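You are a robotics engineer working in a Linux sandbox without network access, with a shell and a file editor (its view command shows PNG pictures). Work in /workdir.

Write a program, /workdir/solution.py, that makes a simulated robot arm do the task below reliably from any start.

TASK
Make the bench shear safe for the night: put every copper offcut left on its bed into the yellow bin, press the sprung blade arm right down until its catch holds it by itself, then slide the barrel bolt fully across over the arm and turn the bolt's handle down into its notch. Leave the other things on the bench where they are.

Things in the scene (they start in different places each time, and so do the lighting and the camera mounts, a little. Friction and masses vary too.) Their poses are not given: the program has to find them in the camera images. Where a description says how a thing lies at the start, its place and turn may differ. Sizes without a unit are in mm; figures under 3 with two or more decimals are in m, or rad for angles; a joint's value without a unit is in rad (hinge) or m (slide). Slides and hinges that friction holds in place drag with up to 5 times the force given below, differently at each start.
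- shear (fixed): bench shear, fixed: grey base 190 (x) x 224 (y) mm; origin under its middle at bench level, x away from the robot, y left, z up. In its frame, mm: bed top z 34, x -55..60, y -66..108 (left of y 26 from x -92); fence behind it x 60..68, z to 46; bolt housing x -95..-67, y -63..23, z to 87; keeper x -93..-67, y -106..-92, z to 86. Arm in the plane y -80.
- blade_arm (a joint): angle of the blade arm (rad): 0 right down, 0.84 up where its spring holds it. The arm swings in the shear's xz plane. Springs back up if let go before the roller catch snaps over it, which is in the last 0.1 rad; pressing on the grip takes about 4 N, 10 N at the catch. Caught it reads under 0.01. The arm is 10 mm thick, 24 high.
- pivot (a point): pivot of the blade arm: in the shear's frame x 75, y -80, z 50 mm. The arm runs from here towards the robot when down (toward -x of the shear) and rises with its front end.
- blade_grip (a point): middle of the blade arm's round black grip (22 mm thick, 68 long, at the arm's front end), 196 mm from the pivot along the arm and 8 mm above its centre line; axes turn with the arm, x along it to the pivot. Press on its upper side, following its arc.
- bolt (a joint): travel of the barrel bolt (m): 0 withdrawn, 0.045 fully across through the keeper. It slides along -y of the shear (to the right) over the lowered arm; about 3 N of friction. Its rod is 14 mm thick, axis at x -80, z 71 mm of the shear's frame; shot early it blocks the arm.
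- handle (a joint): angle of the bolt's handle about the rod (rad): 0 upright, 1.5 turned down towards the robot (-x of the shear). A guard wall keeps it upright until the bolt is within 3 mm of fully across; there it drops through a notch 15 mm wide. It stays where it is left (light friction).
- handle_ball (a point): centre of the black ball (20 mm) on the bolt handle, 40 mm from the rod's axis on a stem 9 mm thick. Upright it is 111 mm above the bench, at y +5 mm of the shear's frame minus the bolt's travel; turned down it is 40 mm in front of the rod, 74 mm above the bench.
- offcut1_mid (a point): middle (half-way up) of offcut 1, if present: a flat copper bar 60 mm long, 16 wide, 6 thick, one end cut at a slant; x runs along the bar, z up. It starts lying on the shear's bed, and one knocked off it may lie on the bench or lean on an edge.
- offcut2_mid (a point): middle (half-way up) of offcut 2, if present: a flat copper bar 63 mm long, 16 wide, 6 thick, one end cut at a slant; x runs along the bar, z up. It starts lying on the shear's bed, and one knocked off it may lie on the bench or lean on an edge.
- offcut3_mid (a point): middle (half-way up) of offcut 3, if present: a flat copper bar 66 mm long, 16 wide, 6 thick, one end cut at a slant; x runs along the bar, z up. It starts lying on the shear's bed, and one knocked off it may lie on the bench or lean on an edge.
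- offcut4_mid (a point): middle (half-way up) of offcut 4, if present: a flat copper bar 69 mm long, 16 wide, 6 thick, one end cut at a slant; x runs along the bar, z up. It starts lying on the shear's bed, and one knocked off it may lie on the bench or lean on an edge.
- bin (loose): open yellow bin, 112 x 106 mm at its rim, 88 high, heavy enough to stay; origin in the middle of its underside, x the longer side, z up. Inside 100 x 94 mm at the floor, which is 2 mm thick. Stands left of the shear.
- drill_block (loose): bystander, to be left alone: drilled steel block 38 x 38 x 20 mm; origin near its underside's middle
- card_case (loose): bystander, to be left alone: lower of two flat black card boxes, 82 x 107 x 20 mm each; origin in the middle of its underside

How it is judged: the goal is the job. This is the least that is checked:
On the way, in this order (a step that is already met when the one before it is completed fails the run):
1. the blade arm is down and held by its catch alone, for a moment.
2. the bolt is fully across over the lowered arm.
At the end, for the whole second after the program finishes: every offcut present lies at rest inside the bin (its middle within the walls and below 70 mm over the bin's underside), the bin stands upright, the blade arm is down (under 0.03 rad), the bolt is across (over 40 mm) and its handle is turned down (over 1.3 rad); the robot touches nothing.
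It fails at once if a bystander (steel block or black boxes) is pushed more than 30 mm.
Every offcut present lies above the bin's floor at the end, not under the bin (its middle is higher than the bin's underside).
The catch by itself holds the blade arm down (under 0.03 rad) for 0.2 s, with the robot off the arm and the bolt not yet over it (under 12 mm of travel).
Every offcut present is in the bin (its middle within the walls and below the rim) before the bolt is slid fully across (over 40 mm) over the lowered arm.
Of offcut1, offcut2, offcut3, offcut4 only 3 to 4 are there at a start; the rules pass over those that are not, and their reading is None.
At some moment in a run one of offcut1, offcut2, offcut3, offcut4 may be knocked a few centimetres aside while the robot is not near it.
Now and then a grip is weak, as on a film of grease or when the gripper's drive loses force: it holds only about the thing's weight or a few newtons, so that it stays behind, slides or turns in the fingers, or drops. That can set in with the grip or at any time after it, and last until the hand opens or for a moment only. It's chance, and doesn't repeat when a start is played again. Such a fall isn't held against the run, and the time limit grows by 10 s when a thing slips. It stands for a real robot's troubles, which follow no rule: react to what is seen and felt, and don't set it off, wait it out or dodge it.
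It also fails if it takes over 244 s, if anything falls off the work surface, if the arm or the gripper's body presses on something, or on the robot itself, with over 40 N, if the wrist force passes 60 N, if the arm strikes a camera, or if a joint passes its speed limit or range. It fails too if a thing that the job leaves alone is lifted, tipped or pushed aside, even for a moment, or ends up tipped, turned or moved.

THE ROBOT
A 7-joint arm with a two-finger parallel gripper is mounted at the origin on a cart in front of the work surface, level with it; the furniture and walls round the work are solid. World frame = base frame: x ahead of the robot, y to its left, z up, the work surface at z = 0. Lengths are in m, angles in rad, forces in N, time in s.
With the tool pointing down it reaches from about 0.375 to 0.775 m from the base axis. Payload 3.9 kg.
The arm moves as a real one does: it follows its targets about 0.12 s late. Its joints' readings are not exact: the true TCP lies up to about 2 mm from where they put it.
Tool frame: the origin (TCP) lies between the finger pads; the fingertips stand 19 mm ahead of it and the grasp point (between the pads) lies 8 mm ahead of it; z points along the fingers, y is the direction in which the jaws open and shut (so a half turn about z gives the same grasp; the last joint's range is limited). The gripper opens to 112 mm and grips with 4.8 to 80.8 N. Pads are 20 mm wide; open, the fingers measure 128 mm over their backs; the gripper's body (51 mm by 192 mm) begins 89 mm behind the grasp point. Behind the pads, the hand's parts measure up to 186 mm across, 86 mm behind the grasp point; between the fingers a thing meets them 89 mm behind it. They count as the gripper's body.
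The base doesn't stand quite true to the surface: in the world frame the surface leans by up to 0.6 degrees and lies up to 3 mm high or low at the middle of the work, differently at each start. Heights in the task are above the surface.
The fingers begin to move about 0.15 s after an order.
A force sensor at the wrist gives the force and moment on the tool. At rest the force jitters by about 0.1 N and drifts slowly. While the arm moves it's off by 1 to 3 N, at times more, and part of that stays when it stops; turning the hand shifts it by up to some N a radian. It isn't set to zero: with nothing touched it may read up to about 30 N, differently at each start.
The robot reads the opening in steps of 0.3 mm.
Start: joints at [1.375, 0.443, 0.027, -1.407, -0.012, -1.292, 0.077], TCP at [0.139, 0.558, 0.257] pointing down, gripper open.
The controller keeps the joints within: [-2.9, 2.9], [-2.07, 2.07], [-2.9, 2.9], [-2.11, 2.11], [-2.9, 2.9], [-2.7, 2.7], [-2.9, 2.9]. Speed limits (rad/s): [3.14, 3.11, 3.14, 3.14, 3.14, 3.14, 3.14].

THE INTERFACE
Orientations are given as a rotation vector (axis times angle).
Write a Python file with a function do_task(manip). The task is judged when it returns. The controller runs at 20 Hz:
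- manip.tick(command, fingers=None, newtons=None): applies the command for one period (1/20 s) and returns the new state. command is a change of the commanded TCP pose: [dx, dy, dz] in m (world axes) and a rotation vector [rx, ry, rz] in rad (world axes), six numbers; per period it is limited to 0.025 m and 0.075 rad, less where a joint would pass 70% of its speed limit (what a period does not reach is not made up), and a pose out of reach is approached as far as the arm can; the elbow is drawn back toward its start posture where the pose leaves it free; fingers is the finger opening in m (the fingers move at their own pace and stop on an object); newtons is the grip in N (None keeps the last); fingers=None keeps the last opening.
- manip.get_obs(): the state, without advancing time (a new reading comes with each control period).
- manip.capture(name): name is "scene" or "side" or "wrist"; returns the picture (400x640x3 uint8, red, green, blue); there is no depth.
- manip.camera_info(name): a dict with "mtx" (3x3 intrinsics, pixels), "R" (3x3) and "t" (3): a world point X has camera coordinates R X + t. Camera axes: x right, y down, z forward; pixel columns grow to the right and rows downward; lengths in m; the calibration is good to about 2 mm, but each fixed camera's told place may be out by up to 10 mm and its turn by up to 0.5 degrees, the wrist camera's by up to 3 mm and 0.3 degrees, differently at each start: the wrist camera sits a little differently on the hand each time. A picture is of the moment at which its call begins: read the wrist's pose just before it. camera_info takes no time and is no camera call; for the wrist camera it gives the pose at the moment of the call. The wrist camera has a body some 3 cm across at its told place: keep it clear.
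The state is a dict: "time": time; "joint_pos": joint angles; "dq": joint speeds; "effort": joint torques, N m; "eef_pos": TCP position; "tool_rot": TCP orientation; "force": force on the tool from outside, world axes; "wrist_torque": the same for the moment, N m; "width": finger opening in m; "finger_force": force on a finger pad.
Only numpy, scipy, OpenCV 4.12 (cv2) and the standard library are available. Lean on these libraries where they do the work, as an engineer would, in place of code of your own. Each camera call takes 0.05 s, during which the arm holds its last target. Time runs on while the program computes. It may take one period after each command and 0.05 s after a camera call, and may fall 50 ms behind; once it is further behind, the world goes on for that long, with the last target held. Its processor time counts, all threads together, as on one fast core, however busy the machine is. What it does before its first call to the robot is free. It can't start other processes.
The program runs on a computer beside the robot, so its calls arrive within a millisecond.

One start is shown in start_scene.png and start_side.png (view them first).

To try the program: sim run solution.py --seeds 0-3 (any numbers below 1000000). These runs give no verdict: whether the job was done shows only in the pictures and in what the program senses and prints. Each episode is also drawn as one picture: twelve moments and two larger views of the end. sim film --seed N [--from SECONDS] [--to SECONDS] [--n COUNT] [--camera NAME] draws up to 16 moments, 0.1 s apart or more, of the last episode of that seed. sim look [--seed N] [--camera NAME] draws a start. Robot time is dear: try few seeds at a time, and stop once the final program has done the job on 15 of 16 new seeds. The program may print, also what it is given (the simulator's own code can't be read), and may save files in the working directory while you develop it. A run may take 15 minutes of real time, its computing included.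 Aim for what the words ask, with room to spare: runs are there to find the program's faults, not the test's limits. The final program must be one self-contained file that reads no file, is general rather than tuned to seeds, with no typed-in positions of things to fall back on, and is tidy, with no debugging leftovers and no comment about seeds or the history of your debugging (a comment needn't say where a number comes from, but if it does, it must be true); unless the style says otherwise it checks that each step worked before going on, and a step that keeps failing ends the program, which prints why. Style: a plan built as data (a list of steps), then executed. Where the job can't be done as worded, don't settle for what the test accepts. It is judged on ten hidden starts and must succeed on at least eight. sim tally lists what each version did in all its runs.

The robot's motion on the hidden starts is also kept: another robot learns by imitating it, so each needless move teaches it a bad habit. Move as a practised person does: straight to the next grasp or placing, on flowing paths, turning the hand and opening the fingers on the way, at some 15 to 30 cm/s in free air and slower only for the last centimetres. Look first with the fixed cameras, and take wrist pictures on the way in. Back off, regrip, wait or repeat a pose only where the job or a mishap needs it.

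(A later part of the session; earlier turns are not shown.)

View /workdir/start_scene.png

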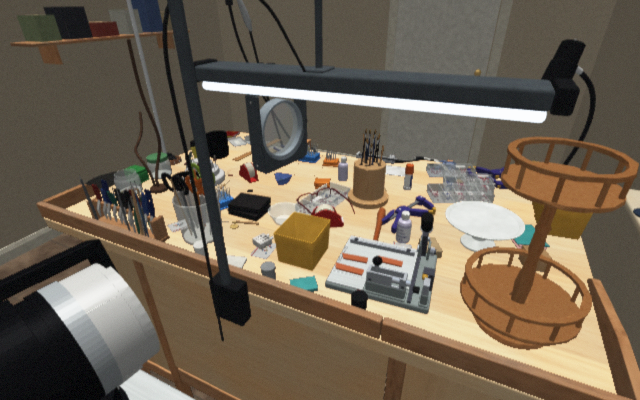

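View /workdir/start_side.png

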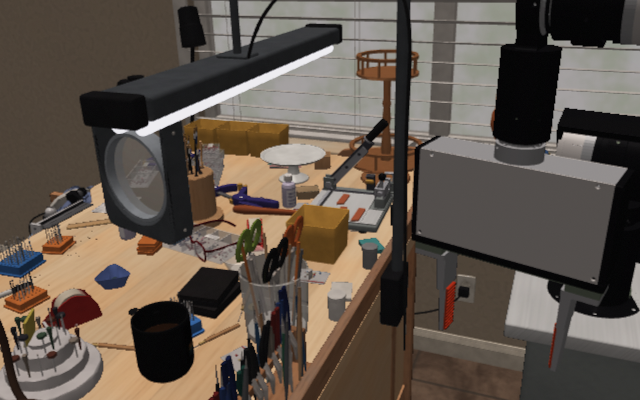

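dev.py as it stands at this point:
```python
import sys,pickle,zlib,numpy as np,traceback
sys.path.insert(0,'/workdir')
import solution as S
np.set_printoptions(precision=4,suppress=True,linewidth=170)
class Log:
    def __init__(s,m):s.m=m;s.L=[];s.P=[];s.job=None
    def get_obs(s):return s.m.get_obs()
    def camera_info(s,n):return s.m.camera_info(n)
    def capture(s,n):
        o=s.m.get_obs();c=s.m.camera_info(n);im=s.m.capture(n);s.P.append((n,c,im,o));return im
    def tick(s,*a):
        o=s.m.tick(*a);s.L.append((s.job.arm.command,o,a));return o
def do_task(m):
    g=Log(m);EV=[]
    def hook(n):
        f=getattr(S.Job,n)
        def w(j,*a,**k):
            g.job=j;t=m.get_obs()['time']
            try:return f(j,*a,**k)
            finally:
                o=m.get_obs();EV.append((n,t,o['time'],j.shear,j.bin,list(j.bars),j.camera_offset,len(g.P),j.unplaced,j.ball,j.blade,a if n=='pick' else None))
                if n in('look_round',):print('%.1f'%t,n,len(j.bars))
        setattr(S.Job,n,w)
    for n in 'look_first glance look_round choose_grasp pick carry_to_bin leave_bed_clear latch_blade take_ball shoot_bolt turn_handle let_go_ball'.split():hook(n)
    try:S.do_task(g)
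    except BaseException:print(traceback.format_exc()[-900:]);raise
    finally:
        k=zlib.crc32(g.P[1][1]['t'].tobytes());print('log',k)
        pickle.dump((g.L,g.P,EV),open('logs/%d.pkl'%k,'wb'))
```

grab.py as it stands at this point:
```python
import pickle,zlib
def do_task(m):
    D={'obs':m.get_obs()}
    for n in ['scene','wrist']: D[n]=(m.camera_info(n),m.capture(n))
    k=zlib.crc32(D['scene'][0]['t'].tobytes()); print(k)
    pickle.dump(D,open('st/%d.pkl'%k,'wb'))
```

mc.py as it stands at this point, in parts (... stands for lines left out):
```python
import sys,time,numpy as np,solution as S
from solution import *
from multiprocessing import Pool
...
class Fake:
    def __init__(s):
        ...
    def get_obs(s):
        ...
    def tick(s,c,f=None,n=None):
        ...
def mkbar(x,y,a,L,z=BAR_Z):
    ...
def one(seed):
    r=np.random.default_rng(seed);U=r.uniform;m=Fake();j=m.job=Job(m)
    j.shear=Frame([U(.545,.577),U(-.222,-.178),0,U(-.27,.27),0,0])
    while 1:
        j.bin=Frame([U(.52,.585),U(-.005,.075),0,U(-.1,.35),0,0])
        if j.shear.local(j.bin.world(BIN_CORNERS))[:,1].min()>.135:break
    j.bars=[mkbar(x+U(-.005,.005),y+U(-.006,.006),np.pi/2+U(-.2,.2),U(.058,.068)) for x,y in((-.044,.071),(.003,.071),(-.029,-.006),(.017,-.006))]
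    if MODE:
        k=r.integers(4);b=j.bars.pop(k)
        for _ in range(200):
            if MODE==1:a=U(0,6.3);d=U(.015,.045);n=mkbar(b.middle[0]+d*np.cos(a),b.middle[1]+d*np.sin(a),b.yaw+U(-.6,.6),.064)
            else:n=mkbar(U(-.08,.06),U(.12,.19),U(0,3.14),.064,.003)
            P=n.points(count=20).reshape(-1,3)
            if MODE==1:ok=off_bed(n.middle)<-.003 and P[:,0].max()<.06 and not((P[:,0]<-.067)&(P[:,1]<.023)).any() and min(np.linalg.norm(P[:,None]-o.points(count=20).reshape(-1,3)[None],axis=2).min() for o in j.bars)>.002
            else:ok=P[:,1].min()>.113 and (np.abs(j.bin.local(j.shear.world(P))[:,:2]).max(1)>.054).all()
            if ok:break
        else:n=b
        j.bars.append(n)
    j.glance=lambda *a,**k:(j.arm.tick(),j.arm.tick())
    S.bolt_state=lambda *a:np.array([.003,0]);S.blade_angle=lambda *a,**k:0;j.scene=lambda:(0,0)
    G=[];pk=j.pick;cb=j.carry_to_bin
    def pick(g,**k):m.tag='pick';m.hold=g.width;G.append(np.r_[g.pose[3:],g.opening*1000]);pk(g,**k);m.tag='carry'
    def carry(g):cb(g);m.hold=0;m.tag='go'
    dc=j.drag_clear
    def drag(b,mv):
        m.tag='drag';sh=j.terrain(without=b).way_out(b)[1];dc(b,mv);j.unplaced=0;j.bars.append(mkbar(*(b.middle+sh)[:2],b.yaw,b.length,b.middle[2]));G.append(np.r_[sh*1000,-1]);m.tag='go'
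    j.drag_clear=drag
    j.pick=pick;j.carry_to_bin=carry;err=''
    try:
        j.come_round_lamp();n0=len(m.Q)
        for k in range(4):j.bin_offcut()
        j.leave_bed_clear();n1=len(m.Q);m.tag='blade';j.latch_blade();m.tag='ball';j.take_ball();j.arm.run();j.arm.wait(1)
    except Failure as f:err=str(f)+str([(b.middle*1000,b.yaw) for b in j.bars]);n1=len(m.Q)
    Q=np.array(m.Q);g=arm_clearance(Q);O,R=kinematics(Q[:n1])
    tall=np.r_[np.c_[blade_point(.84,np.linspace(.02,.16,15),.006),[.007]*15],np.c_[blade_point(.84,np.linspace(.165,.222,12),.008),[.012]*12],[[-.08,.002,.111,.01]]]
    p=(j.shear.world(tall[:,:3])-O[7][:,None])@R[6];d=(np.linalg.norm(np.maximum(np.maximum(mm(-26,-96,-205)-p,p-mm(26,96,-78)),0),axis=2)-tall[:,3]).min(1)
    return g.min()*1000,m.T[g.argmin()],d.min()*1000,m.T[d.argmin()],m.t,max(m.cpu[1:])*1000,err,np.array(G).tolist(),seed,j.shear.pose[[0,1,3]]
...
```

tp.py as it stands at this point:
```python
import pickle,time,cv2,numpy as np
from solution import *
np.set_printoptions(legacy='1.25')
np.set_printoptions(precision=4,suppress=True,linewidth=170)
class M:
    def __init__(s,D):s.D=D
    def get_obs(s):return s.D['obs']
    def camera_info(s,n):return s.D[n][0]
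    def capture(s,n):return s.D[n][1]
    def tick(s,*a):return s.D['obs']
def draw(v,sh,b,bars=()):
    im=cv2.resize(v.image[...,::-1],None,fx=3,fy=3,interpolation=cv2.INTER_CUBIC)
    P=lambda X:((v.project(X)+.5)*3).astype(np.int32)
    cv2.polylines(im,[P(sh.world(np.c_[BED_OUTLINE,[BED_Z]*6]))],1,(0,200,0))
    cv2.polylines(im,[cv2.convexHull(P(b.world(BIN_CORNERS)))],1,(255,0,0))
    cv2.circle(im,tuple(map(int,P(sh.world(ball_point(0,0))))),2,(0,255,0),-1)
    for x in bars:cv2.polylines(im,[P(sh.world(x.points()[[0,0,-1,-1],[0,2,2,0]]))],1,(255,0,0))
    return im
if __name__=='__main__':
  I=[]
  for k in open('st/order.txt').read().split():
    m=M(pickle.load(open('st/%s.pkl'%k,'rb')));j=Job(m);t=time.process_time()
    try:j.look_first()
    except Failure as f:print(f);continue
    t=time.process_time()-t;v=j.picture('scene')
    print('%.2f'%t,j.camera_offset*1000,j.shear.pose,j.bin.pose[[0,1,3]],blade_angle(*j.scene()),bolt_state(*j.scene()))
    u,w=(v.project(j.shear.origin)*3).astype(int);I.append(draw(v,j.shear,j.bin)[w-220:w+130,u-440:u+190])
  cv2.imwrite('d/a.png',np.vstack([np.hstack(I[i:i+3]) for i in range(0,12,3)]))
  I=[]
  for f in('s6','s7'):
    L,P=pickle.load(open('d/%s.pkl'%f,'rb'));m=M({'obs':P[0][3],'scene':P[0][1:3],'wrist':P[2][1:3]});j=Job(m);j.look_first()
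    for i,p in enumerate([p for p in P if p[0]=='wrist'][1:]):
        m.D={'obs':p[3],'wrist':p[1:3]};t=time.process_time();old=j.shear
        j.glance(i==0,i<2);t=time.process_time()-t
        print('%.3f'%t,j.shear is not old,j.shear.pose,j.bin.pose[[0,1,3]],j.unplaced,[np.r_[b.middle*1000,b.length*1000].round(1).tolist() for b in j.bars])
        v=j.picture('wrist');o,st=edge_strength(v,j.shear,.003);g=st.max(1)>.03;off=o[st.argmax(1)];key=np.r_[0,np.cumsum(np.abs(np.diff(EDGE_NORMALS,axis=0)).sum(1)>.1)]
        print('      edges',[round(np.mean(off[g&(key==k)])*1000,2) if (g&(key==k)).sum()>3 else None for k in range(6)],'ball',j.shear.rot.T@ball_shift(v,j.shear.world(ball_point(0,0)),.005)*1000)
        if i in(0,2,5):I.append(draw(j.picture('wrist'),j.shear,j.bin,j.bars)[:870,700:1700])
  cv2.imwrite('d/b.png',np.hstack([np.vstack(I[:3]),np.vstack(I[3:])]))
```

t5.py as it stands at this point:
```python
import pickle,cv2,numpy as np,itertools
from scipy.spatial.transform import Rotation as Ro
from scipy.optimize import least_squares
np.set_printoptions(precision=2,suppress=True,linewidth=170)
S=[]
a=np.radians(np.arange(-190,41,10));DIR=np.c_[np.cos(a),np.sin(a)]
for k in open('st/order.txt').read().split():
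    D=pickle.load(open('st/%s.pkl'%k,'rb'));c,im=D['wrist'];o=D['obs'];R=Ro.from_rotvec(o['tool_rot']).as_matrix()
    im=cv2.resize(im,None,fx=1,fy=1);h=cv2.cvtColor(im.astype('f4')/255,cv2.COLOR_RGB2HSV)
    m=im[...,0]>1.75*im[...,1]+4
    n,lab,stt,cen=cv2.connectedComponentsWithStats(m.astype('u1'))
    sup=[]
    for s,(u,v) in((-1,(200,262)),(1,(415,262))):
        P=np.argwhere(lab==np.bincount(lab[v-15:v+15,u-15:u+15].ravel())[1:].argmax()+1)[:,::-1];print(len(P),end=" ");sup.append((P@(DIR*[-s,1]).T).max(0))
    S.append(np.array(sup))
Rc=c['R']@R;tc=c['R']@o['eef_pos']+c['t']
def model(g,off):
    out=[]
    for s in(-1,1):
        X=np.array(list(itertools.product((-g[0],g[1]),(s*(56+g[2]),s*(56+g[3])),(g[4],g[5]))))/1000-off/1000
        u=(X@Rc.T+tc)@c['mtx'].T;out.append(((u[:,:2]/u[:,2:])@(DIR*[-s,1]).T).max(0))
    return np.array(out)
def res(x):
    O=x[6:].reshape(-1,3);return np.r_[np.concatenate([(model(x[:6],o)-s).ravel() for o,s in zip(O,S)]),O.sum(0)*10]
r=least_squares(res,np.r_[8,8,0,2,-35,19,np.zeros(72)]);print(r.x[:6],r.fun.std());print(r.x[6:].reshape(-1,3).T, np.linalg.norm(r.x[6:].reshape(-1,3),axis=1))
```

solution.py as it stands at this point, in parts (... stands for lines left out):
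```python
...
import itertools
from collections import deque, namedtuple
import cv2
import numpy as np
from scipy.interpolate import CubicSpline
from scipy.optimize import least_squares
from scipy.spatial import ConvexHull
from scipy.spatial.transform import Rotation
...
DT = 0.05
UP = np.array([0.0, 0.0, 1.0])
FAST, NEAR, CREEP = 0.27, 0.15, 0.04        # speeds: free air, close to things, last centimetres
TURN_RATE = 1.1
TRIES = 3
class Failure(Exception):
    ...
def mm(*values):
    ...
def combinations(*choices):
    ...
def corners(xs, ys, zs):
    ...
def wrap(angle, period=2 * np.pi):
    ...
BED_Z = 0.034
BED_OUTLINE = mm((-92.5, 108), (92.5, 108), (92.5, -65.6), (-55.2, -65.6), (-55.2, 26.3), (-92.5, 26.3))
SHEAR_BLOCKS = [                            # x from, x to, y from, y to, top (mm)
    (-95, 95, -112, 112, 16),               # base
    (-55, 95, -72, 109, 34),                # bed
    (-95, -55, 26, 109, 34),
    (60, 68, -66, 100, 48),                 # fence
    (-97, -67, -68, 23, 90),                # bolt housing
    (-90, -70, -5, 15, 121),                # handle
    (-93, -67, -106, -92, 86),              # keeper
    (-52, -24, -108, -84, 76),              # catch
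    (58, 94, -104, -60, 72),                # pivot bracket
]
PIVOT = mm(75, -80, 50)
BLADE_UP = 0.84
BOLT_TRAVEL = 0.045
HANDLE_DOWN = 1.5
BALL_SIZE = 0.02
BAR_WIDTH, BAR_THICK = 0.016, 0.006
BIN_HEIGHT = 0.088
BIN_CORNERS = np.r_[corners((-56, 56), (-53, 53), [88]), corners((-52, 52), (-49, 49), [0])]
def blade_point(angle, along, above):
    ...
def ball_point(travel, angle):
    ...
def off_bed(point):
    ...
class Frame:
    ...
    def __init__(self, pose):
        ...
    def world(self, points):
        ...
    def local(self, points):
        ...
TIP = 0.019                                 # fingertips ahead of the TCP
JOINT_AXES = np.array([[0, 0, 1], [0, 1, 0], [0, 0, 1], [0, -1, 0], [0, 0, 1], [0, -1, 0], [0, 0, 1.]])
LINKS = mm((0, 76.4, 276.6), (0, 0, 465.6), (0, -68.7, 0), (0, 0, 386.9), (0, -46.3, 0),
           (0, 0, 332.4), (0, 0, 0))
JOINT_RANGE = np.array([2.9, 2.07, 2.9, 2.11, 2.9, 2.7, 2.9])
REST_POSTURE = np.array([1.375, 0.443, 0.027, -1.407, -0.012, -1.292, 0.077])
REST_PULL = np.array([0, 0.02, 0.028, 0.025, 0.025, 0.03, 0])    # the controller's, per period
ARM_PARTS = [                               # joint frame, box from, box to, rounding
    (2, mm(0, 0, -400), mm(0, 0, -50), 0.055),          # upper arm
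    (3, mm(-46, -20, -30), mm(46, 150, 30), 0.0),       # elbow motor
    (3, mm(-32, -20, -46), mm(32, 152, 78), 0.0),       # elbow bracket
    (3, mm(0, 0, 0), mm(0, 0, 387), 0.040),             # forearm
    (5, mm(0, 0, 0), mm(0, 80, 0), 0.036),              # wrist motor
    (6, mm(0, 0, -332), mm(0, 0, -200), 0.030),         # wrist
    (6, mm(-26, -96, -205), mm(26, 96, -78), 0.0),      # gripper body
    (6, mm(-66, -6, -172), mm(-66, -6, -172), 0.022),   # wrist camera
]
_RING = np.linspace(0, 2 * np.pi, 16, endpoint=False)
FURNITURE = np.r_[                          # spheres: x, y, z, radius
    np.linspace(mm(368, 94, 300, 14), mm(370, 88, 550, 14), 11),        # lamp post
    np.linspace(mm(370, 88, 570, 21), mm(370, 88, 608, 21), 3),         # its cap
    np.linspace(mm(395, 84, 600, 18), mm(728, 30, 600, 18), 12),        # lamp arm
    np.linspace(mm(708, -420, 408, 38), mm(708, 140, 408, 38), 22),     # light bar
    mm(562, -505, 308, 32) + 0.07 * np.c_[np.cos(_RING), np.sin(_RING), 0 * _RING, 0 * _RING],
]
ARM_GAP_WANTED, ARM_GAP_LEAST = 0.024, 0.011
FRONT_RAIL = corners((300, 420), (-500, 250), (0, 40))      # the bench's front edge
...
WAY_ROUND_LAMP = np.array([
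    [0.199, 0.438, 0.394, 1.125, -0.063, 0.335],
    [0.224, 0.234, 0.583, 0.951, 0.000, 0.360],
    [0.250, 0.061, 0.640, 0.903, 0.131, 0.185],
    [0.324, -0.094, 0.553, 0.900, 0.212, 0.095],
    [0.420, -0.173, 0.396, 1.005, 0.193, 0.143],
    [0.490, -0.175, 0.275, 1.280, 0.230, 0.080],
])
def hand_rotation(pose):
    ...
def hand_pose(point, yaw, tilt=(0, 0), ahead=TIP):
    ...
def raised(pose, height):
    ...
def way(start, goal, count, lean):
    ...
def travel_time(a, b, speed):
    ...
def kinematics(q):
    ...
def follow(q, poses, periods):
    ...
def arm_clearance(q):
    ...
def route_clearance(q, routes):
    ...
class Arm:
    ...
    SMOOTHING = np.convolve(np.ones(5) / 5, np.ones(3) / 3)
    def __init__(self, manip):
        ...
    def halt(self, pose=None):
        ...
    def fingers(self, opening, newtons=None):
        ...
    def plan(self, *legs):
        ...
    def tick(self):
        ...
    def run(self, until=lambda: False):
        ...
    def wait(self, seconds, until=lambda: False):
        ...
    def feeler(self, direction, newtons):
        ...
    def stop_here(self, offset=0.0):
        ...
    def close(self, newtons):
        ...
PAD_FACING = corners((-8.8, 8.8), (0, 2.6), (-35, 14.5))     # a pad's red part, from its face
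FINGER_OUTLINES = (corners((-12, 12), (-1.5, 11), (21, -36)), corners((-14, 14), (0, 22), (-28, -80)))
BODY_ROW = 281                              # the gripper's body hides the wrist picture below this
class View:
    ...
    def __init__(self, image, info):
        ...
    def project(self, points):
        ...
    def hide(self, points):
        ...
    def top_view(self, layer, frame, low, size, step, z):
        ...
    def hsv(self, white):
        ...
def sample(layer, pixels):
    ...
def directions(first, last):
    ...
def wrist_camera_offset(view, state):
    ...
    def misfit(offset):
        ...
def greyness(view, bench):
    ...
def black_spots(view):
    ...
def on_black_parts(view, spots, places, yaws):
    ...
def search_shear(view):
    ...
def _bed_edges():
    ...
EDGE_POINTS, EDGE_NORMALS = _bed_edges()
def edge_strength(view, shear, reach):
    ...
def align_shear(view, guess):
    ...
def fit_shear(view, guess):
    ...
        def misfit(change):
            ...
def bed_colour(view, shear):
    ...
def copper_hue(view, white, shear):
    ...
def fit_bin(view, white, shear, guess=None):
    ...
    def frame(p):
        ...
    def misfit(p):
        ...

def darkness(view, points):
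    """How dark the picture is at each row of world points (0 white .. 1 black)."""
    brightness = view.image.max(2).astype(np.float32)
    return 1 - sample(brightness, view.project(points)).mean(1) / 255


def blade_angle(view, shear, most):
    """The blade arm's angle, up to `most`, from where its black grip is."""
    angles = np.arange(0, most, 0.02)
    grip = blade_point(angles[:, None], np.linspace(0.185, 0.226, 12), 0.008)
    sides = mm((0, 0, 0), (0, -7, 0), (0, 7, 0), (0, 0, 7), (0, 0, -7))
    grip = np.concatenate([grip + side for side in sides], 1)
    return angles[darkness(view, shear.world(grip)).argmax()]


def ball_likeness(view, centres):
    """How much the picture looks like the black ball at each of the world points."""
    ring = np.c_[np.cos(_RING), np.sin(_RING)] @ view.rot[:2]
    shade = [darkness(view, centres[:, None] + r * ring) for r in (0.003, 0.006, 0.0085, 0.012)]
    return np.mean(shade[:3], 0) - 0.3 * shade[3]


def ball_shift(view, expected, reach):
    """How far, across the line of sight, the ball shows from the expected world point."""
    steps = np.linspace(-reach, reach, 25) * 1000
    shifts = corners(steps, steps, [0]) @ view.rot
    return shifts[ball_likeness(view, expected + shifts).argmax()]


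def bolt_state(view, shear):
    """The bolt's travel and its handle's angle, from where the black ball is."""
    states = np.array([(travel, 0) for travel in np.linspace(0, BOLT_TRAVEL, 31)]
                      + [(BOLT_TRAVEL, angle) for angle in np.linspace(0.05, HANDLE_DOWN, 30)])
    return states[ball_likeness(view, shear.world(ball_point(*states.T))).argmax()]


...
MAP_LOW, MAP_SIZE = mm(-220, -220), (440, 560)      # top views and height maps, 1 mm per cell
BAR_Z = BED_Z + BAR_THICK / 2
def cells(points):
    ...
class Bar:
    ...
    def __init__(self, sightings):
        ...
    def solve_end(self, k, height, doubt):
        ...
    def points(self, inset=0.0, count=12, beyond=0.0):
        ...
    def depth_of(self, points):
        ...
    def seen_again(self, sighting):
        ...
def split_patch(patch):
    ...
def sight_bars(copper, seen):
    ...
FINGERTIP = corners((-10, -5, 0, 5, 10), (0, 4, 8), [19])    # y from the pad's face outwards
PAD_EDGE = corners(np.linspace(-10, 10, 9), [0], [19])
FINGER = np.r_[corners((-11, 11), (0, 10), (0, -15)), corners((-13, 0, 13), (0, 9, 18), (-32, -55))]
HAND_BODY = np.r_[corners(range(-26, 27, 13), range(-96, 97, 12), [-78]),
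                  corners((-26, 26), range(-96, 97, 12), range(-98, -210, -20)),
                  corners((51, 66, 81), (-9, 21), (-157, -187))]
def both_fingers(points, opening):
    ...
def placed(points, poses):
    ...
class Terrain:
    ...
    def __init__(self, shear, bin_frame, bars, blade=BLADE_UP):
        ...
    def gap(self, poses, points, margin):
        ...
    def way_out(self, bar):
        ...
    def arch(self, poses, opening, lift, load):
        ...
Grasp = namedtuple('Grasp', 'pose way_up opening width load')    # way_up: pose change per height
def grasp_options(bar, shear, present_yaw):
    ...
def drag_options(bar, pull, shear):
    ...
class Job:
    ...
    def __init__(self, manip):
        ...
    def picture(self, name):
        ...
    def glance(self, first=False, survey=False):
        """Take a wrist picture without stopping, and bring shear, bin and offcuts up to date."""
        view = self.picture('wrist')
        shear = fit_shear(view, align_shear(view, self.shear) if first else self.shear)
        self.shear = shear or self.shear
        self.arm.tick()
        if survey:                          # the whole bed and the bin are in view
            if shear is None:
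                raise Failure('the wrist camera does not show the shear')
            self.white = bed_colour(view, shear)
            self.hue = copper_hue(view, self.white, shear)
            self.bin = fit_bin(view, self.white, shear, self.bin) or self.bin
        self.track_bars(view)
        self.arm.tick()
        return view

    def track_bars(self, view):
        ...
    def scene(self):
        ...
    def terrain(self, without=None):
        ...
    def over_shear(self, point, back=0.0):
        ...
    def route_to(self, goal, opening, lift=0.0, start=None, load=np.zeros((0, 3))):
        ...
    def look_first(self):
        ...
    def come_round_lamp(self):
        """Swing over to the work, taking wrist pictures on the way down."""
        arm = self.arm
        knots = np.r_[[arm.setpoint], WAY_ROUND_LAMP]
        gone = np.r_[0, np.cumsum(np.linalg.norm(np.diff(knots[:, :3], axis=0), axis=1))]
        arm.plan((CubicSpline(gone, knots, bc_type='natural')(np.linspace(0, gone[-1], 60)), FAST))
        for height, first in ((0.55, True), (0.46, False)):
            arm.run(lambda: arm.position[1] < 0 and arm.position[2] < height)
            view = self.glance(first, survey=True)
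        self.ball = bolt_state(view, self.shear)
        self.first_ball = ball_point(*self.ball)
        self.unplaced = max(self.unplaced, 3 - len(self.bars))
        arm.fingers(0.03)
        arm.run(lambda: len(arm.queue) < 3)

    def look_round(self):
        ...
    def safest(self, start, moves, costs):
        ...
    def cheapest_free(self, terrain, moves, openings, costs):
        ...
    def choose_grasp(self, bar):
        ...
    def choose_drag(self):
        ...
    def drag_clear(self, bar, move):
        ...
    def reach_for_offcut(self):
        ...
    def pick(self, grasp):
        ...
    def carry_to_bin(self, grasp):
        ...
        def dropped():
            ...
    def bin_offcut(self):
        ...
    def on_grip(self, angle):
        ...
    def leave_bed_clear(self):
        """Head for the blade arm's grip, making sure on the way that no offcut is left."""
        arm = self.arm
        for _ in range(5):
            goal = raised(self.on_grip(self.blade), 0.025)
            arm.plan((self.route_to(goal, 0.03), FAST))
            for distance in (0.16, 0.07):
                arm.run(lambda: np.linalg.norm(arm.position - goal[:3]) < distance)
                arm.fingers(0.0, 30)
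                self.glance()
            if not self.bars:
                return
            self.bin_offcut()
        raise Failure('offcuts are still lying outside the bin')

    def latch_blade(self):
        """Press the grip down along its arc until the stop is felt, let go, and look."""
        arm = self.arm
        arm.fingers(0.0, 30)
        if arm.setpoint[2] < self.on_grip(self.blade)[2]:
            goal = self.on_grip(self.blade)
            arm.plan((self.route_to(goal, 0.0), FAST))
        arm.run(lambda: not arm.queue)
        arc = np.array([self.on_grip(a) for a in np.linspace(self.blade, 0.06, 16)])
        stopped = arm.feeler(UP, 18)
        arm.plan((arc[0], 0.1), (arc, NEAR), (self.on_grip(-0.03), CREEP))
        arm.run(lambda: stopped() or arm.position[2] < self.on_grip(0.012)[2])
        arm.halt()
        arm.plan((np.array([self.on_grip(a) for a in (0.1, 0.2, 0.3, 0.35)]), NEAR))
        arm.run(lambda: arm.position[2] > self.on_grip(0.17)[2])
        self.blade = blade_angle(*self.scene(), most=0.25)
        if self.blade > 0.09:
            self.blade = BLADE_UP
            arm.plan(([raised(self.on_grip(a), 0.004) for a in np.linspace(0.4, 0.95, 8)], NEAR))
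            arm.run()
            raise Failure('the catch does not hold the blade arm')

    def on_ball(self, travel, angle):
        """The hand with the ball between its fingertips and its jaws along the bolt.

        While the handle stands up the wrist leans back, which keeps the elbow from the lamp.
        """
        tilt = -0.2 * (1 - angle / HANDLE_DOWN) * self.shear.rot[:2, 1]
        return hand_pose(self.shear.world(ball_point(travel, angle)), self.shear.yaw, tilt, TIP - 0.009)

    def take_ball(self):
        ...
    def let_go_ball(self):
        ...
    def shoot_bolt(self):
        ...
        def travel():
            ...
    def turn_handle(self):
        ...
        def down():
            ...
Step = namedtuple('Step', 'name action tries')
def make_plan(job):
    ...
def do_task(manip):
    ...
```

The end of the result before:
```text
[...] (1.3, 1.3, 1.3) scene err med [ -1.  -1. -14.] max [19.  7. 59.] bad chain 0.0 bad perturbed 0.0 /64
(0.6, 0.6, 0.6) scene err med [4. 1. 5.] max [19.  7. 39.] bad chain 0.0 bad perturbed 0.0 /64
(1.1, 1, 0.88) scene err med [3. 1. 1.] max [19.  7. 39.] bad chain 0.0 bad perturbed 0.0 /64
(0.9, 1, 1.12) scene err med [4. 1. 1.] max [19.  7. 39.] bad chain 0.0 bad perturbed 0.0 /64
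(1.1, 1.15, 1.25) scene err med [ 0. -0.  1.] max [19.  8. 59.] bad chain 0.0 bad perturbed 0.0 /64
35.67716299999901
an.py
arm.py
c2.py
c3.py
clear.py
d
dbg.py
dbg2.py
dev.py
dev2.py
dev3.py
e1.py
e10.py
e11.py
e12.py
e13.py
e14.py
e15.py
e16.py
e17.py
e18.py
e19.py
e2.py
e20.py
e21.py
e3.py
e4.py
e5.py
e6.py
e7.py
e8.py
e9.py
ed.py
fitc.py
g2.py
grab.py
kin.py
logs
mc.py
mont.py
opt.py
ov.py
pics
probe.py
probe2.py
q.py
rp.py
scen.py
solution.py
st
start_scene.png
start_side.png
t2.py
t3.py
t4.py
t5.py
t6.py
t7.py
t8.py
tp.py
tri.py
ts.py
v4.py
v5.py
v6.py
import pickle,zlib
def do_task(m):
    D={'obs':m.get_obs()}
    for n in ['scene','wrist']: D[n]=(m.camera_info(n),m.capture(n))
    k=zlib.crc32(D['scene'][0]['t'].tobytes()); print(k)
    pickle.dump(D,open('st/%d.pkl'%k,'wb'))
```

```bash
cd /workdir && cat > e22.py <<'EOF'
exec(open('ed.py').read())
between("def blade_angle(","def ball_likeness",'''def blade_is_down(view, first_view, shear):
    """Whether the place that the tip of the lowered grip takes up has turned black."""
    tip = shear.world(blade_point(0.005, np.linspace(0.208, 0.222, 5), 0.008))[:, None]
    return ((1 - darkness(view, tip)) < 0.55 * (1 - darkness(first_view, tip))).all()


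''')
between("def bolt_state(","# ------",'''def bolt_state(view, shear, upright=False):
    """The bolt's travel and its handle's angle, from where the black ball is."""
    states = [(travel, 0) for travel in np.linspace(0, BOLT_TRAVEL, 31)]
    if not upright:
        states += [(BOLT_TRAVEL, angle) for angle in np.linspace(0.05, HANDLE_DOWN, 30)]
    states = np.array(states)
    return states[ball_likeness(view, shear.world(ball_point(*states.T))).argmax()]


''')
rep("self.ball = bolt_state(view, self.shear)\n","self.ball = bolt_state(view, self.shear, upright=True)\n")
between("    def latch_blade(","    def on_ball",'''    def latch_blade(self):
        """Press the grip down along its arc, ease off, and look whether it stays down."""
        arm = self.arm
        arm.run(lambda: not arm.queue)
        arc = [self.on_grip(angle) for angle in np.linspace(BLADE_UP, 0.06, 16)]
        stopped = arm.feeler(UP, 18)
        arm.plan((arc[0], 0.1), (arc, NEAR), (self.on_grip(-0.03), CREEP))
        arm.run(lambda: stopped() or arm.position[2] < self.on_grip(0.012)[2])
        arm.halt()
        way_back = [pose for pose in arc[::-1] if pose[2] > arm.position[2]]
        arm.plan(([*way_back, raised(arc[0], 0.03)], NEAR))
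        arm.run(lambda: arm.position[2] > self.on_grip(0.17)[2])
        view, shear = self.scene()
        if not blade_is_down(view, self.first_view, shear):
            arm.run()
            raise Failure('the catch does not hold the blade arm')
        self.blade = 0.0

''')
rep("goal = raised(self.on_grip(self.blade), 0.025)","goal = raised(self.on_grip(BLADE_UP), 0.025)")
save()
s=open('mc.py').read()
s=s.replace("S.bolt_state=lambda *a:","S.bolt_state=lambda *a,**k:").replace("S.blade_angle=lambda *a,**k:0","S.blade_is_down=lambda *a:True")
open('mc.py','w').write(s)
EOF
python3 e22.py; cat > q2.py <<'EOF'
import pickle,numpy as np
from solution import *
np.set_printoptions(precision=2,suppress=True,legacy='1.25',linewidth=200)
for d in pickle.load(open('d/D.pkl','rb')):
    sh=Frame(d['true']);o=[]
    for k in('wrist','wrist2'):
        w=View(d[k][2],d[k][1]);w.eye=w.eye+Rotation.from_rotvec(d[k][3]['tool_rot']).apply(d['off'])
        f=fit_shear(w,align_shear(w,sh));o.append(on_black_parts(w,black_spots(w),f.origin[None],f.yaw)[0])
    b=bolt_state(w,f,True);v0=View(d['scene'][2],d['scene'][1]);r=[]
    sh=Frame(f.pose+np.r_[ball_shift(v0,f.world(ball_point(*b)),.024),0,0,0])
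    for p in d['scenes'][1:3]:
        v=View(p[2],p[1]);tip=sh.world(blade_point(0.005, np.linspace(0.208, 0.222, 5), 0.008))[:, None]
        st=np.array([(.045,a) for a in(0,.5,.9,1.1,1.3,1.5)]).T
        r.append((((1-darkness(v,tip))/(1-darkness(v0,tip))).max().round(2),bolt_state(v,sh)))
    print(d['f'][5:10],np.array(o),b*1000,r,ball_likeness(v,sh.world(ball_point(*st))) if r else '',ball_likeness(v0,sh.world(ball_point(*st)))[-1].round(2))
EOF
python3 q2.py
```

```text
10049 [1.   0.97] [4.5 0. ] [(0.4, array([0., 0.])), (0.32, array([0.04, 1.5 ]))] [0.02 0.37 0.2  0.28 0.51 0.69] 0.52
10428 [1.   0.94] [1.5 0. ] [(0.33, array([0., 0.])), (0.32, array([0., 0.]))] [0.26 0.36 0.19 0.24 0.42 0.51] 0.54
17790 [1. 1.] [3. 0.] [(0.62, array([0., 0.])), (0.59, array([0.04, 1.5 ]))] [0.29 0.31 0.31 0.35 0.49 0.6 ] 0.46
17843 [0.6  0.49] [3. 0.] [(0.46, array([0., 0.])), (0.41, array([0.04, 1.5 ]))] [0.07 0.35 0.22 0.3  0.53 0.7 ] 0.51
20089 [1.   0.99] [1.5 0. ] [(0.65, array([0., 0.])), (0.66, array([0.04, 1.5 ]))] [0.01 0.31 0.11 0.2  0.43 0.6 ] 0.5
20260 [0.69 0.57] [1.5 0. ] [(1.01, array([0., 0.])), (1.0, array([0., 0.]))] [0.02 0.38 0.4  0.42 0.49 0.51] 0.51
22068 [0.67 0.55] [3. 0.] [(0.54, array([0., 0.])), (0.5, array([0.04, 1.5 ]))] [0.04 0.33 0.13 0.22 0.51 0.7 ] 0.52
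24254 [1.   0.95] [1.5 0. ] [(0.31, array([0., 0.])), (0.29, array([0.04, 1.45]))] [0.36 0.35 0.4  0.42 0.55 0.62] 0.48
27028 [0.78 0.69] [1.5 0. ] []  0.51
34593 [1.   0.98] [4.5 0. ] [(0.13, array([0., 0.])), (0.12, array([0.04, 1.45]))] [0.43 0.33 0.35 0.39 0.58 0.69] 0.45
37185 [1.   0.93] [3. 0.] [(0.26, array([0., 0.])), (0.25, array([0.04, 1.45]))] [0.15 0.33 0.23 0.32 0.53 0.62] 0.5
39063 [1. 1.] [0. 0.] [(0.13, array([0., 0.])), (0.14, array([0.04, 1.45]))] [0.52 0.38 0.35 0.35 0.55 0.68] 0.48
40440 [1.   0.97] [3. 0.] [(0.12, array([0., 0.])), (0.12, array([0.04, 1.45]))] [0.46 0.37 0.38 0.43 0.61 0.7 ] 0.5
40514 [1.   0.96] [3. 0.] [(0.37, array([0., 0.])), (0.36, array([0.04, 1.5 ]))] [0.28 0.33 0.31 0.37 0.51 0.68] 0.55
40932 [0.78 0.68] [1.5 0. ] [(0.23, array([0., 0.])), (0.23, array([0.04, 1.45]))] [0.47 0.36 0.34 0.33 0.5  0.61] 0.45
87704 [1.   0.97] [3. 0.] [(0.32, array([0.04, 0.  ])), (0.29, array([0.04, 1.45]))] [0.43 0.35 0.36 0.37 0.51 0.6 ] 0.43
```

```bash
cd /workdir && cat > q2.py <<'EOF'
import pickle,numpy as np,cv2
from solution import *
np.set_printoptions(precision=0,suppress=True,legacy='1.25',linewidth=200);I=[]
for d in pickle.load(open('d/D.pkl','rb')):
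    if len(d['scenes'])<3:continue
    f=Frame(d['true']);v0=View(d['scene'][2],d['scene'][1]);b=[.003,0]
    sh=Frame(f.pose+np.r_[ball_shift(v0,f.world(ball_point(*b)),.024),0,0,0])
    tip=sh.world(blade_point(0.005, np.linspace(0.208, 0.222, 5), 0.008))[:, None]
    v1,v2=[View(p[2],p[1]) for p in d['scenes'][1:3]]
    B=lambda v,p:(1-darkness(v,p))*255
    ring=np.c_[np.cos(solution._RING),np.sin(solution._RING)]@v0.rot[:2] if 0 else np.array([[1,0],[0,1],[-1,0],[0,-1]])@v0.rot[:2]*.005
    st=np.array([(.045,a) for a in(0,.5,.9,1.1,1.3,1.5)]).T;c=sh.world(ball_point(*st))[:,None]+ring
    print(d['f'][5:10],B(v1,tip),B(v0,tip),'ball',B(v0,sh.world(ball_point(*b))+ring[None]),B(v2,c),B(v0,c))
    u,w=v2.project(c[2].mean(0)).astype(int);im=cv2.resize(v2.image[w-40:w+40,u-40:u+40,::-1],None,fx=4.5,fy=4.5,interpolation=cv2.INTER_CUBIC)
    for p in c.mean(1):cv2.circle(im,tuple(((v2.project(p)+.5-[u-40,w-40])*4.5).astype(int).tolist()),2,(0,255,0),-1)
    I.append(im)
cv2.imwrite('d/a.png',np.vstack([np.hstack(I[i:i+5]) for i in(0,5,10)]))
EOF
python3 q2.py
```

View /workdir/d/a.png

```text
10049 [42. 38. 42. 37. 29.] [104. 223. 242. 243. 242.] ball [27.] [235. 128. 177. 139.  75.  31.] [198. 112. 140. 118.  87.  67.]
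10428 [35. 37. 32. 25. 17.] [124. 220. 236. 239. 239.] ball [23.] [190. 128. 163. 147.  92.  80.] [209. 110. 142. 129.  79.  67.]
17790 [58. 57. 59. 59. 55.] [ 93. 176. 235. 237. 236.] ball [59.] [149. 144. 138. 126.  82.  54.] [201. 129. 129. 116.  99.  89.]
17843 [40. 37. 35. 24. 20.] [134. 234. 244. 242. 241.] ball [20.] [226. 129. 156. 122.  48.  23.] [206. 118. 128. 119.  80.  78.]
20089 [57. 56. 59. 55. 50.] [ 92. 187. 240. 245. 247.] ball [58.] [249. 148. 193. 170.  90.  56.] [215. 146. 170. 152. 107.  79.]
20260 [215. 250. 251. 250. 249.] [213. 249. 250. 249. 249.] ball [30.] [247. 122.  92.  94.  75.  78.] [245. 119.  93.  93.  75.  76.]
22068 [39. 36. 37. 30. 23.] [ 71. 112. 216. 239. 240.] ball [22.] [238. 147. 186. 169.  75.  27.] [222. 135. 146. 144.  99.  71.]
24254 [45. 40. 45. 41. 36.] [102. 216. 240. 240. 240.] ball [47.] [145. 139.  96.  92.  65.  45.] [197. 122.  91.  90.  84.  79.]
34593 [26. 30. 25. 28. 24.] [219. 241. 241. 241. 234.] ball [23.] [109. 134. 117. 116.  48.  25.] [203. 129. 107. 106.  90.  95.]
37185 [51. 50. 48. 46. 44.] [196. 228. 229. 228. 227.] ball [45.] [194. 131. 169. 130.  65.  44.] [201. 118. 126. 118.  75.  78.]
39063 [31. 31. 32. 31. 19.] [243. 247. 246. 246. 246.] ball [22.] [100. 122.  96. 103.  60.  25.] [251. 127.  94.  91.  75.  81.]
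40440 [25. 26. 24. 22. 18.] [202. 211. 210. 175. 155.] ball [15.] [100. 121. 104.  95.  36.  18.] [191. 122.  93.  88.  70.  78.]
40514 [34. 33. 33. 30. 23.] [ 98. 214. 238. 238. 238.] ball [28.] [147. 137. 130. 119.  63.  31.] [196. 121. 117. 101.  73.  60.]
40932 [51. 52. 50. 52. 44.] [208. 237. 239. 237. 238.] ball [52.] [112. 130. 108. 119.  80.  51.] [240. 123. 100. 102.  90.  95.]
87704 [63. 60. 58. 59. 54.] [204. 240. 240. 239. 241.] ball [58.] [114. 129. 120. 124.  71.  58.] [230. 136. 111. 109.  99. 102.]
```

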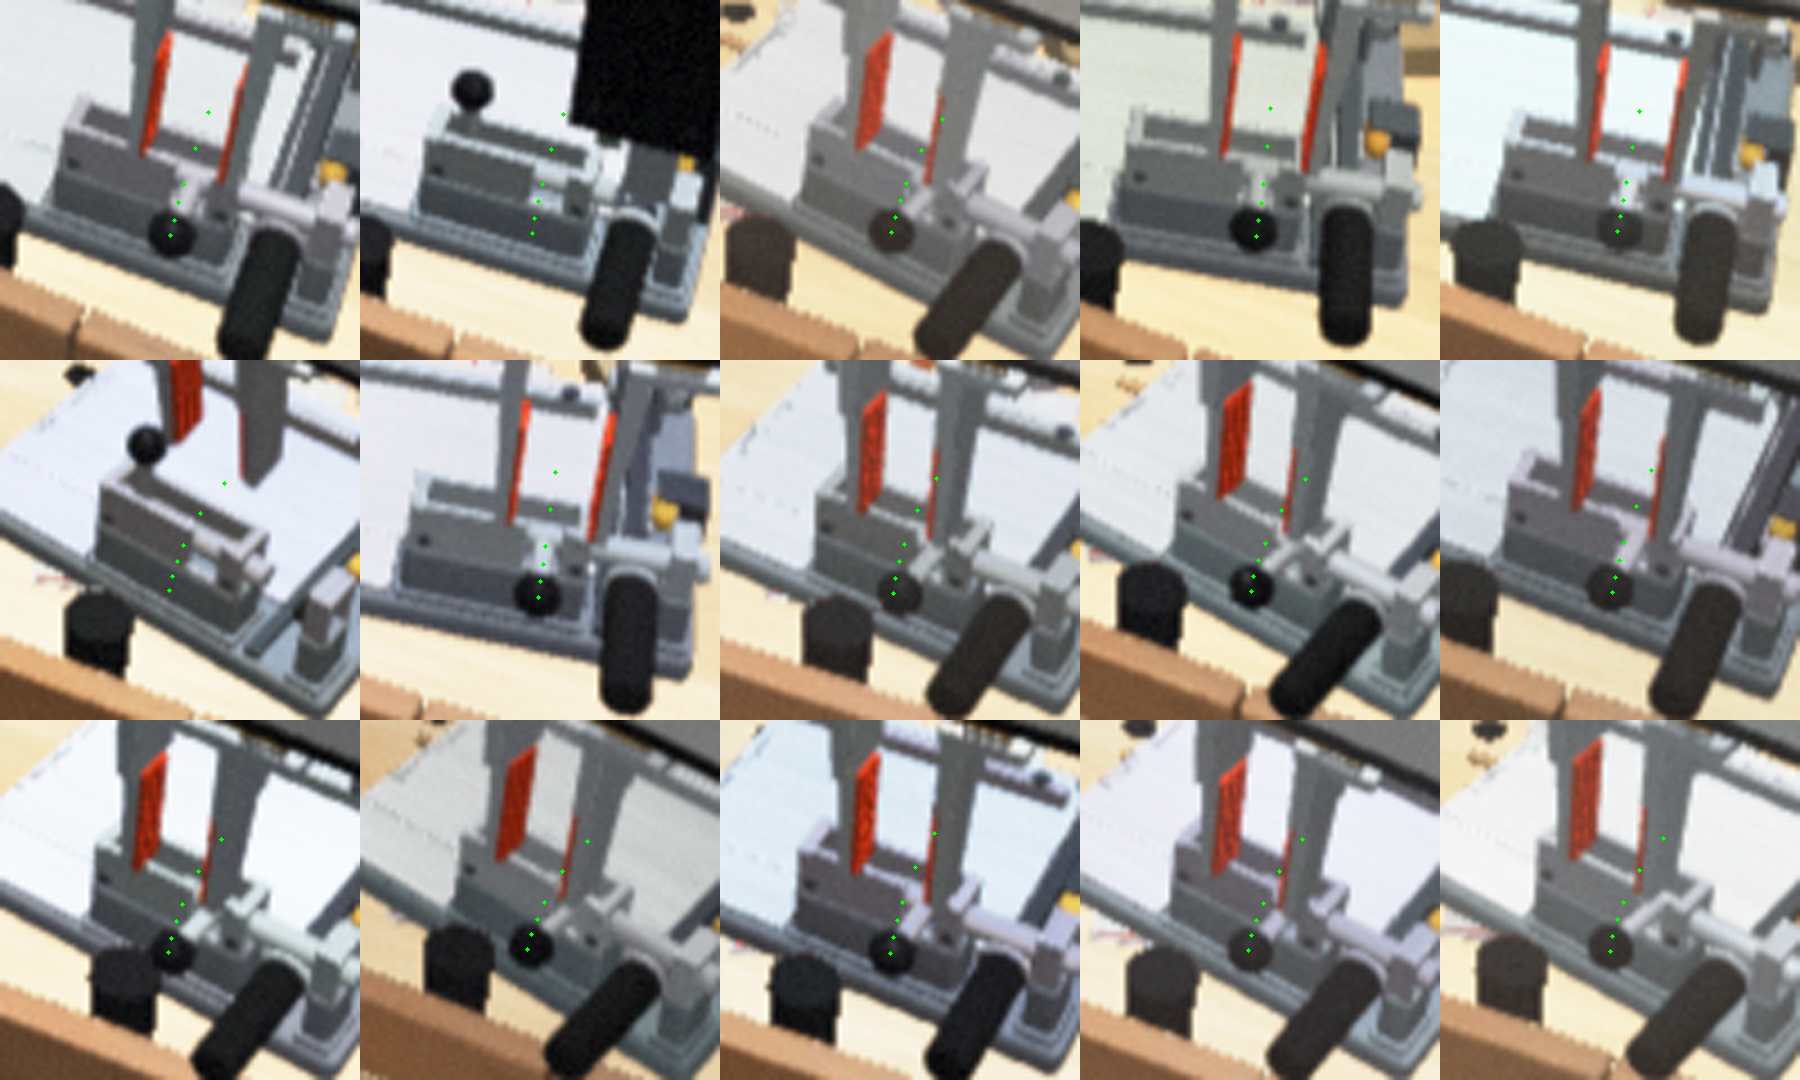

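```bash
cd /workdir && cat > e23.py <<'EOF'
exec(open('ed.py').read())
between("    tip = shear.world(blade_point(0.005","def ball_likeness",'''    tip = shear.world(blade_point(0.005, np.linspace(0.212, 0.223, 5), 0.008))[None]
    return (1 - darkness(view, tip)).item() < 0.55 * (1 - darkness(first_view, tip)).item()


''')
rep('''            if shear is None:
                raise Failure('the wrist camera does not show the shear')''','''            if not shear or on_black_parts(view, black_spots(view), shear.origin[None], shear.yaw) < 0.2:
                raise Failure('the wrist camera does not show the shear')''')
save()
EOF
python3 e23.py; awk 'length>105{print FNR": "length}' solution.py; OMP_NUM_THREADS=1 python3 tp.py 2>&1 | tail -30 | cut -c1-150; sim run dev.py --seeds 100-101 | grep -v drawn; for i in 2026043199 1042896943; do python3 an.py $i | grep -e min -e 4.1; done
```

```text
Traceback (most recent call last):
  File "/workdir/tp.py", line 26, in <module>
    print('%.2f'%t,j.camera_offset*1000,j.shear.pose,j.bin.pose[[0,1,3]],blade_angle(*j.scene()),bolt_state(*j.scene()))
                                                                         ^^^^^^^^^^^
NameError: name 'blade_angle' is not defined
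seed 100: ran (30.65 s)
  peaks (forces smoothed over 0.04 s; joint_speed as a share of its limit): {'wrist_N': 25.46, 'joint_speed': 0.35}
  printed:
    13.8 look_round 1
    Done: offcuts binned, blade arm latched, bolt across, handle down.
    log 2026043199
seed 101: ran (30.15 s)
  peaks (forces smoothed over 0.04 s; joint_speed as a share of its limit): {'wrist_N': 18.62, 'joint_speed': 0.33}
  printed:
    Done: offcuts binned, blade arm latched, bolt across, handle down.
    log 1042896943
2 run
min clear 0.016387499508512034 28.5 gaps []
   4.1 glance [ 570.  -201.8   -2.4 -232.8    0.1    0.3] 0 [[-26.0, -6.0, 37.0], [6.0, 71.0, 37.0], [-44.0, 72.0, 37.0]]
pick 5.65 6.70 [1.5 0. ] 0.84 [ 545.3 -109.4   51.4 1465.2  348.   -36.9   30. ]
min clear 0.02107070304730684 14.8 gaps []
   4.1 glance [ 570.1 -211.6   -0.1   57.3    1.1   -1.2] 0 [[20.0, -9.0, 37.0], [-31.0, -3.0, 37.0], [1.0, 70.0, 37.0]]
```

```bash
cd /workdir && sim run grab.py --seeds 200-223 >/dev/null; cat > tq.py <<'EOF'
import pickle,glob,time,cv2,numpy as np
from solution import *
from tp import M,draw
I=[];R=[]
for f in sorted(glob.glob('st/*.pkl')):
    j=Job(M(pickle.load(open(f,'rb'))));t=time.process_time()
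    try:j.look_first()
    except Failure as e:print(f,e);continue
    R.append(np.r_[time.process_time()-t,j.camera_offset*1000,j.shear.pose[[0,1,3]],j.bin.pose[[0,1,3]],j.white])
    I.append(cv2.resize(draw(j.first_view,j.shear,j.bin)[570:1020,740:1400],(320,218),interpolation=cv2.INTER_AREA))
print(len(I));print(np.min(R,0));print(np.max(R,0))
while len(I)%6:I.append(I[0]*0)
cv2.imwrite('d/a.png',np.vstack([np.hstack(I[i:i+6]) for i in range(0,len(I),6)]))
EOF
sed -i 's/,1,(0,200,0))/,1,(0,200,0),2)/; s/,1,(255,0,0))/,1,(255,0,0),2)/' tp.py; OMP_NUM_THREADS=1 python3 tq.py
```

View /workdir/d/a.png

```text
48
[  0.1433  -2.7637  -1.4488  -3.4672   0.546   -0.226   -0.25     0.5216  -0.0047  -0.1554 168.     166.     174.    ]
[  0.1825   2.5164   3.1552   1.9241   0.59    -0.178    0.25     0.5819   0.0786   0.3189 245.     248.     249.    ]
```

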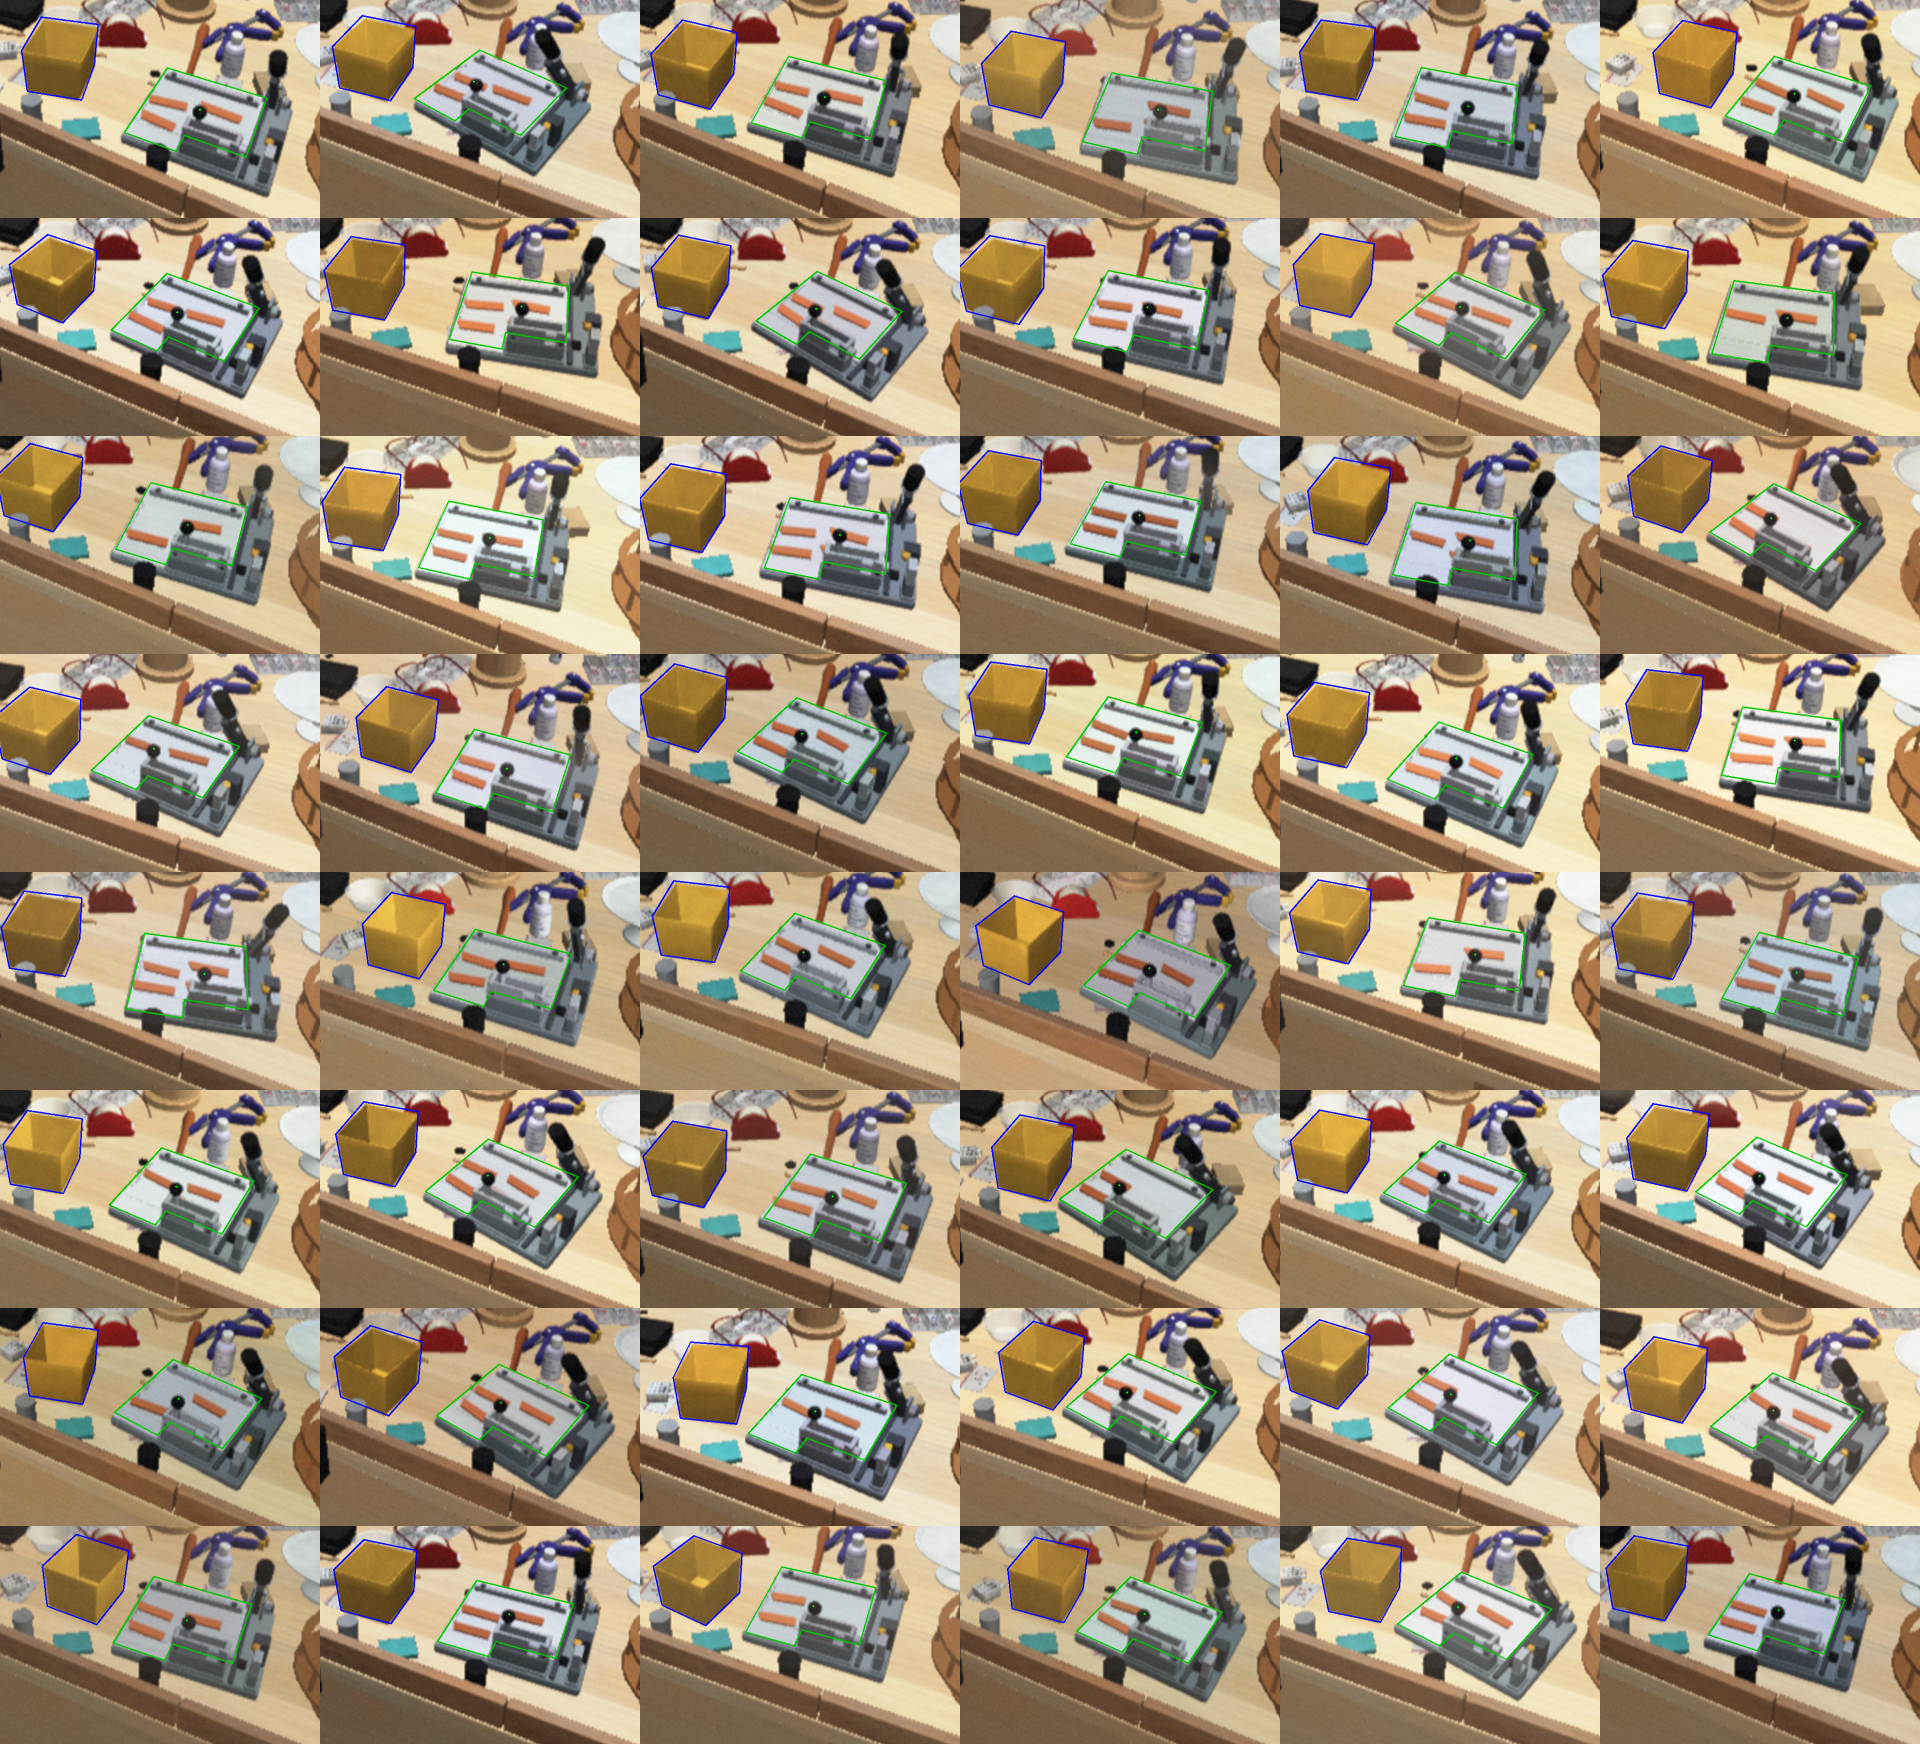

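```bash
cd /workdir && python3 - <<'EOF'
import glob,os
F=sorted(glob.glob('st/*.pkl'));o=open('st/order.txt').read().split()
N=sorted([f for f in F if f[3:-4] not in o],key=os.path.getmtime)
for i in(27,25,3,24):k=F[i][3:-4];print(k,o.index(k) if k in o else 200+N.index(F[i]))
EOF
```

```text
322832790 205
311733008 20
1092258986 14
3079733101 219
```

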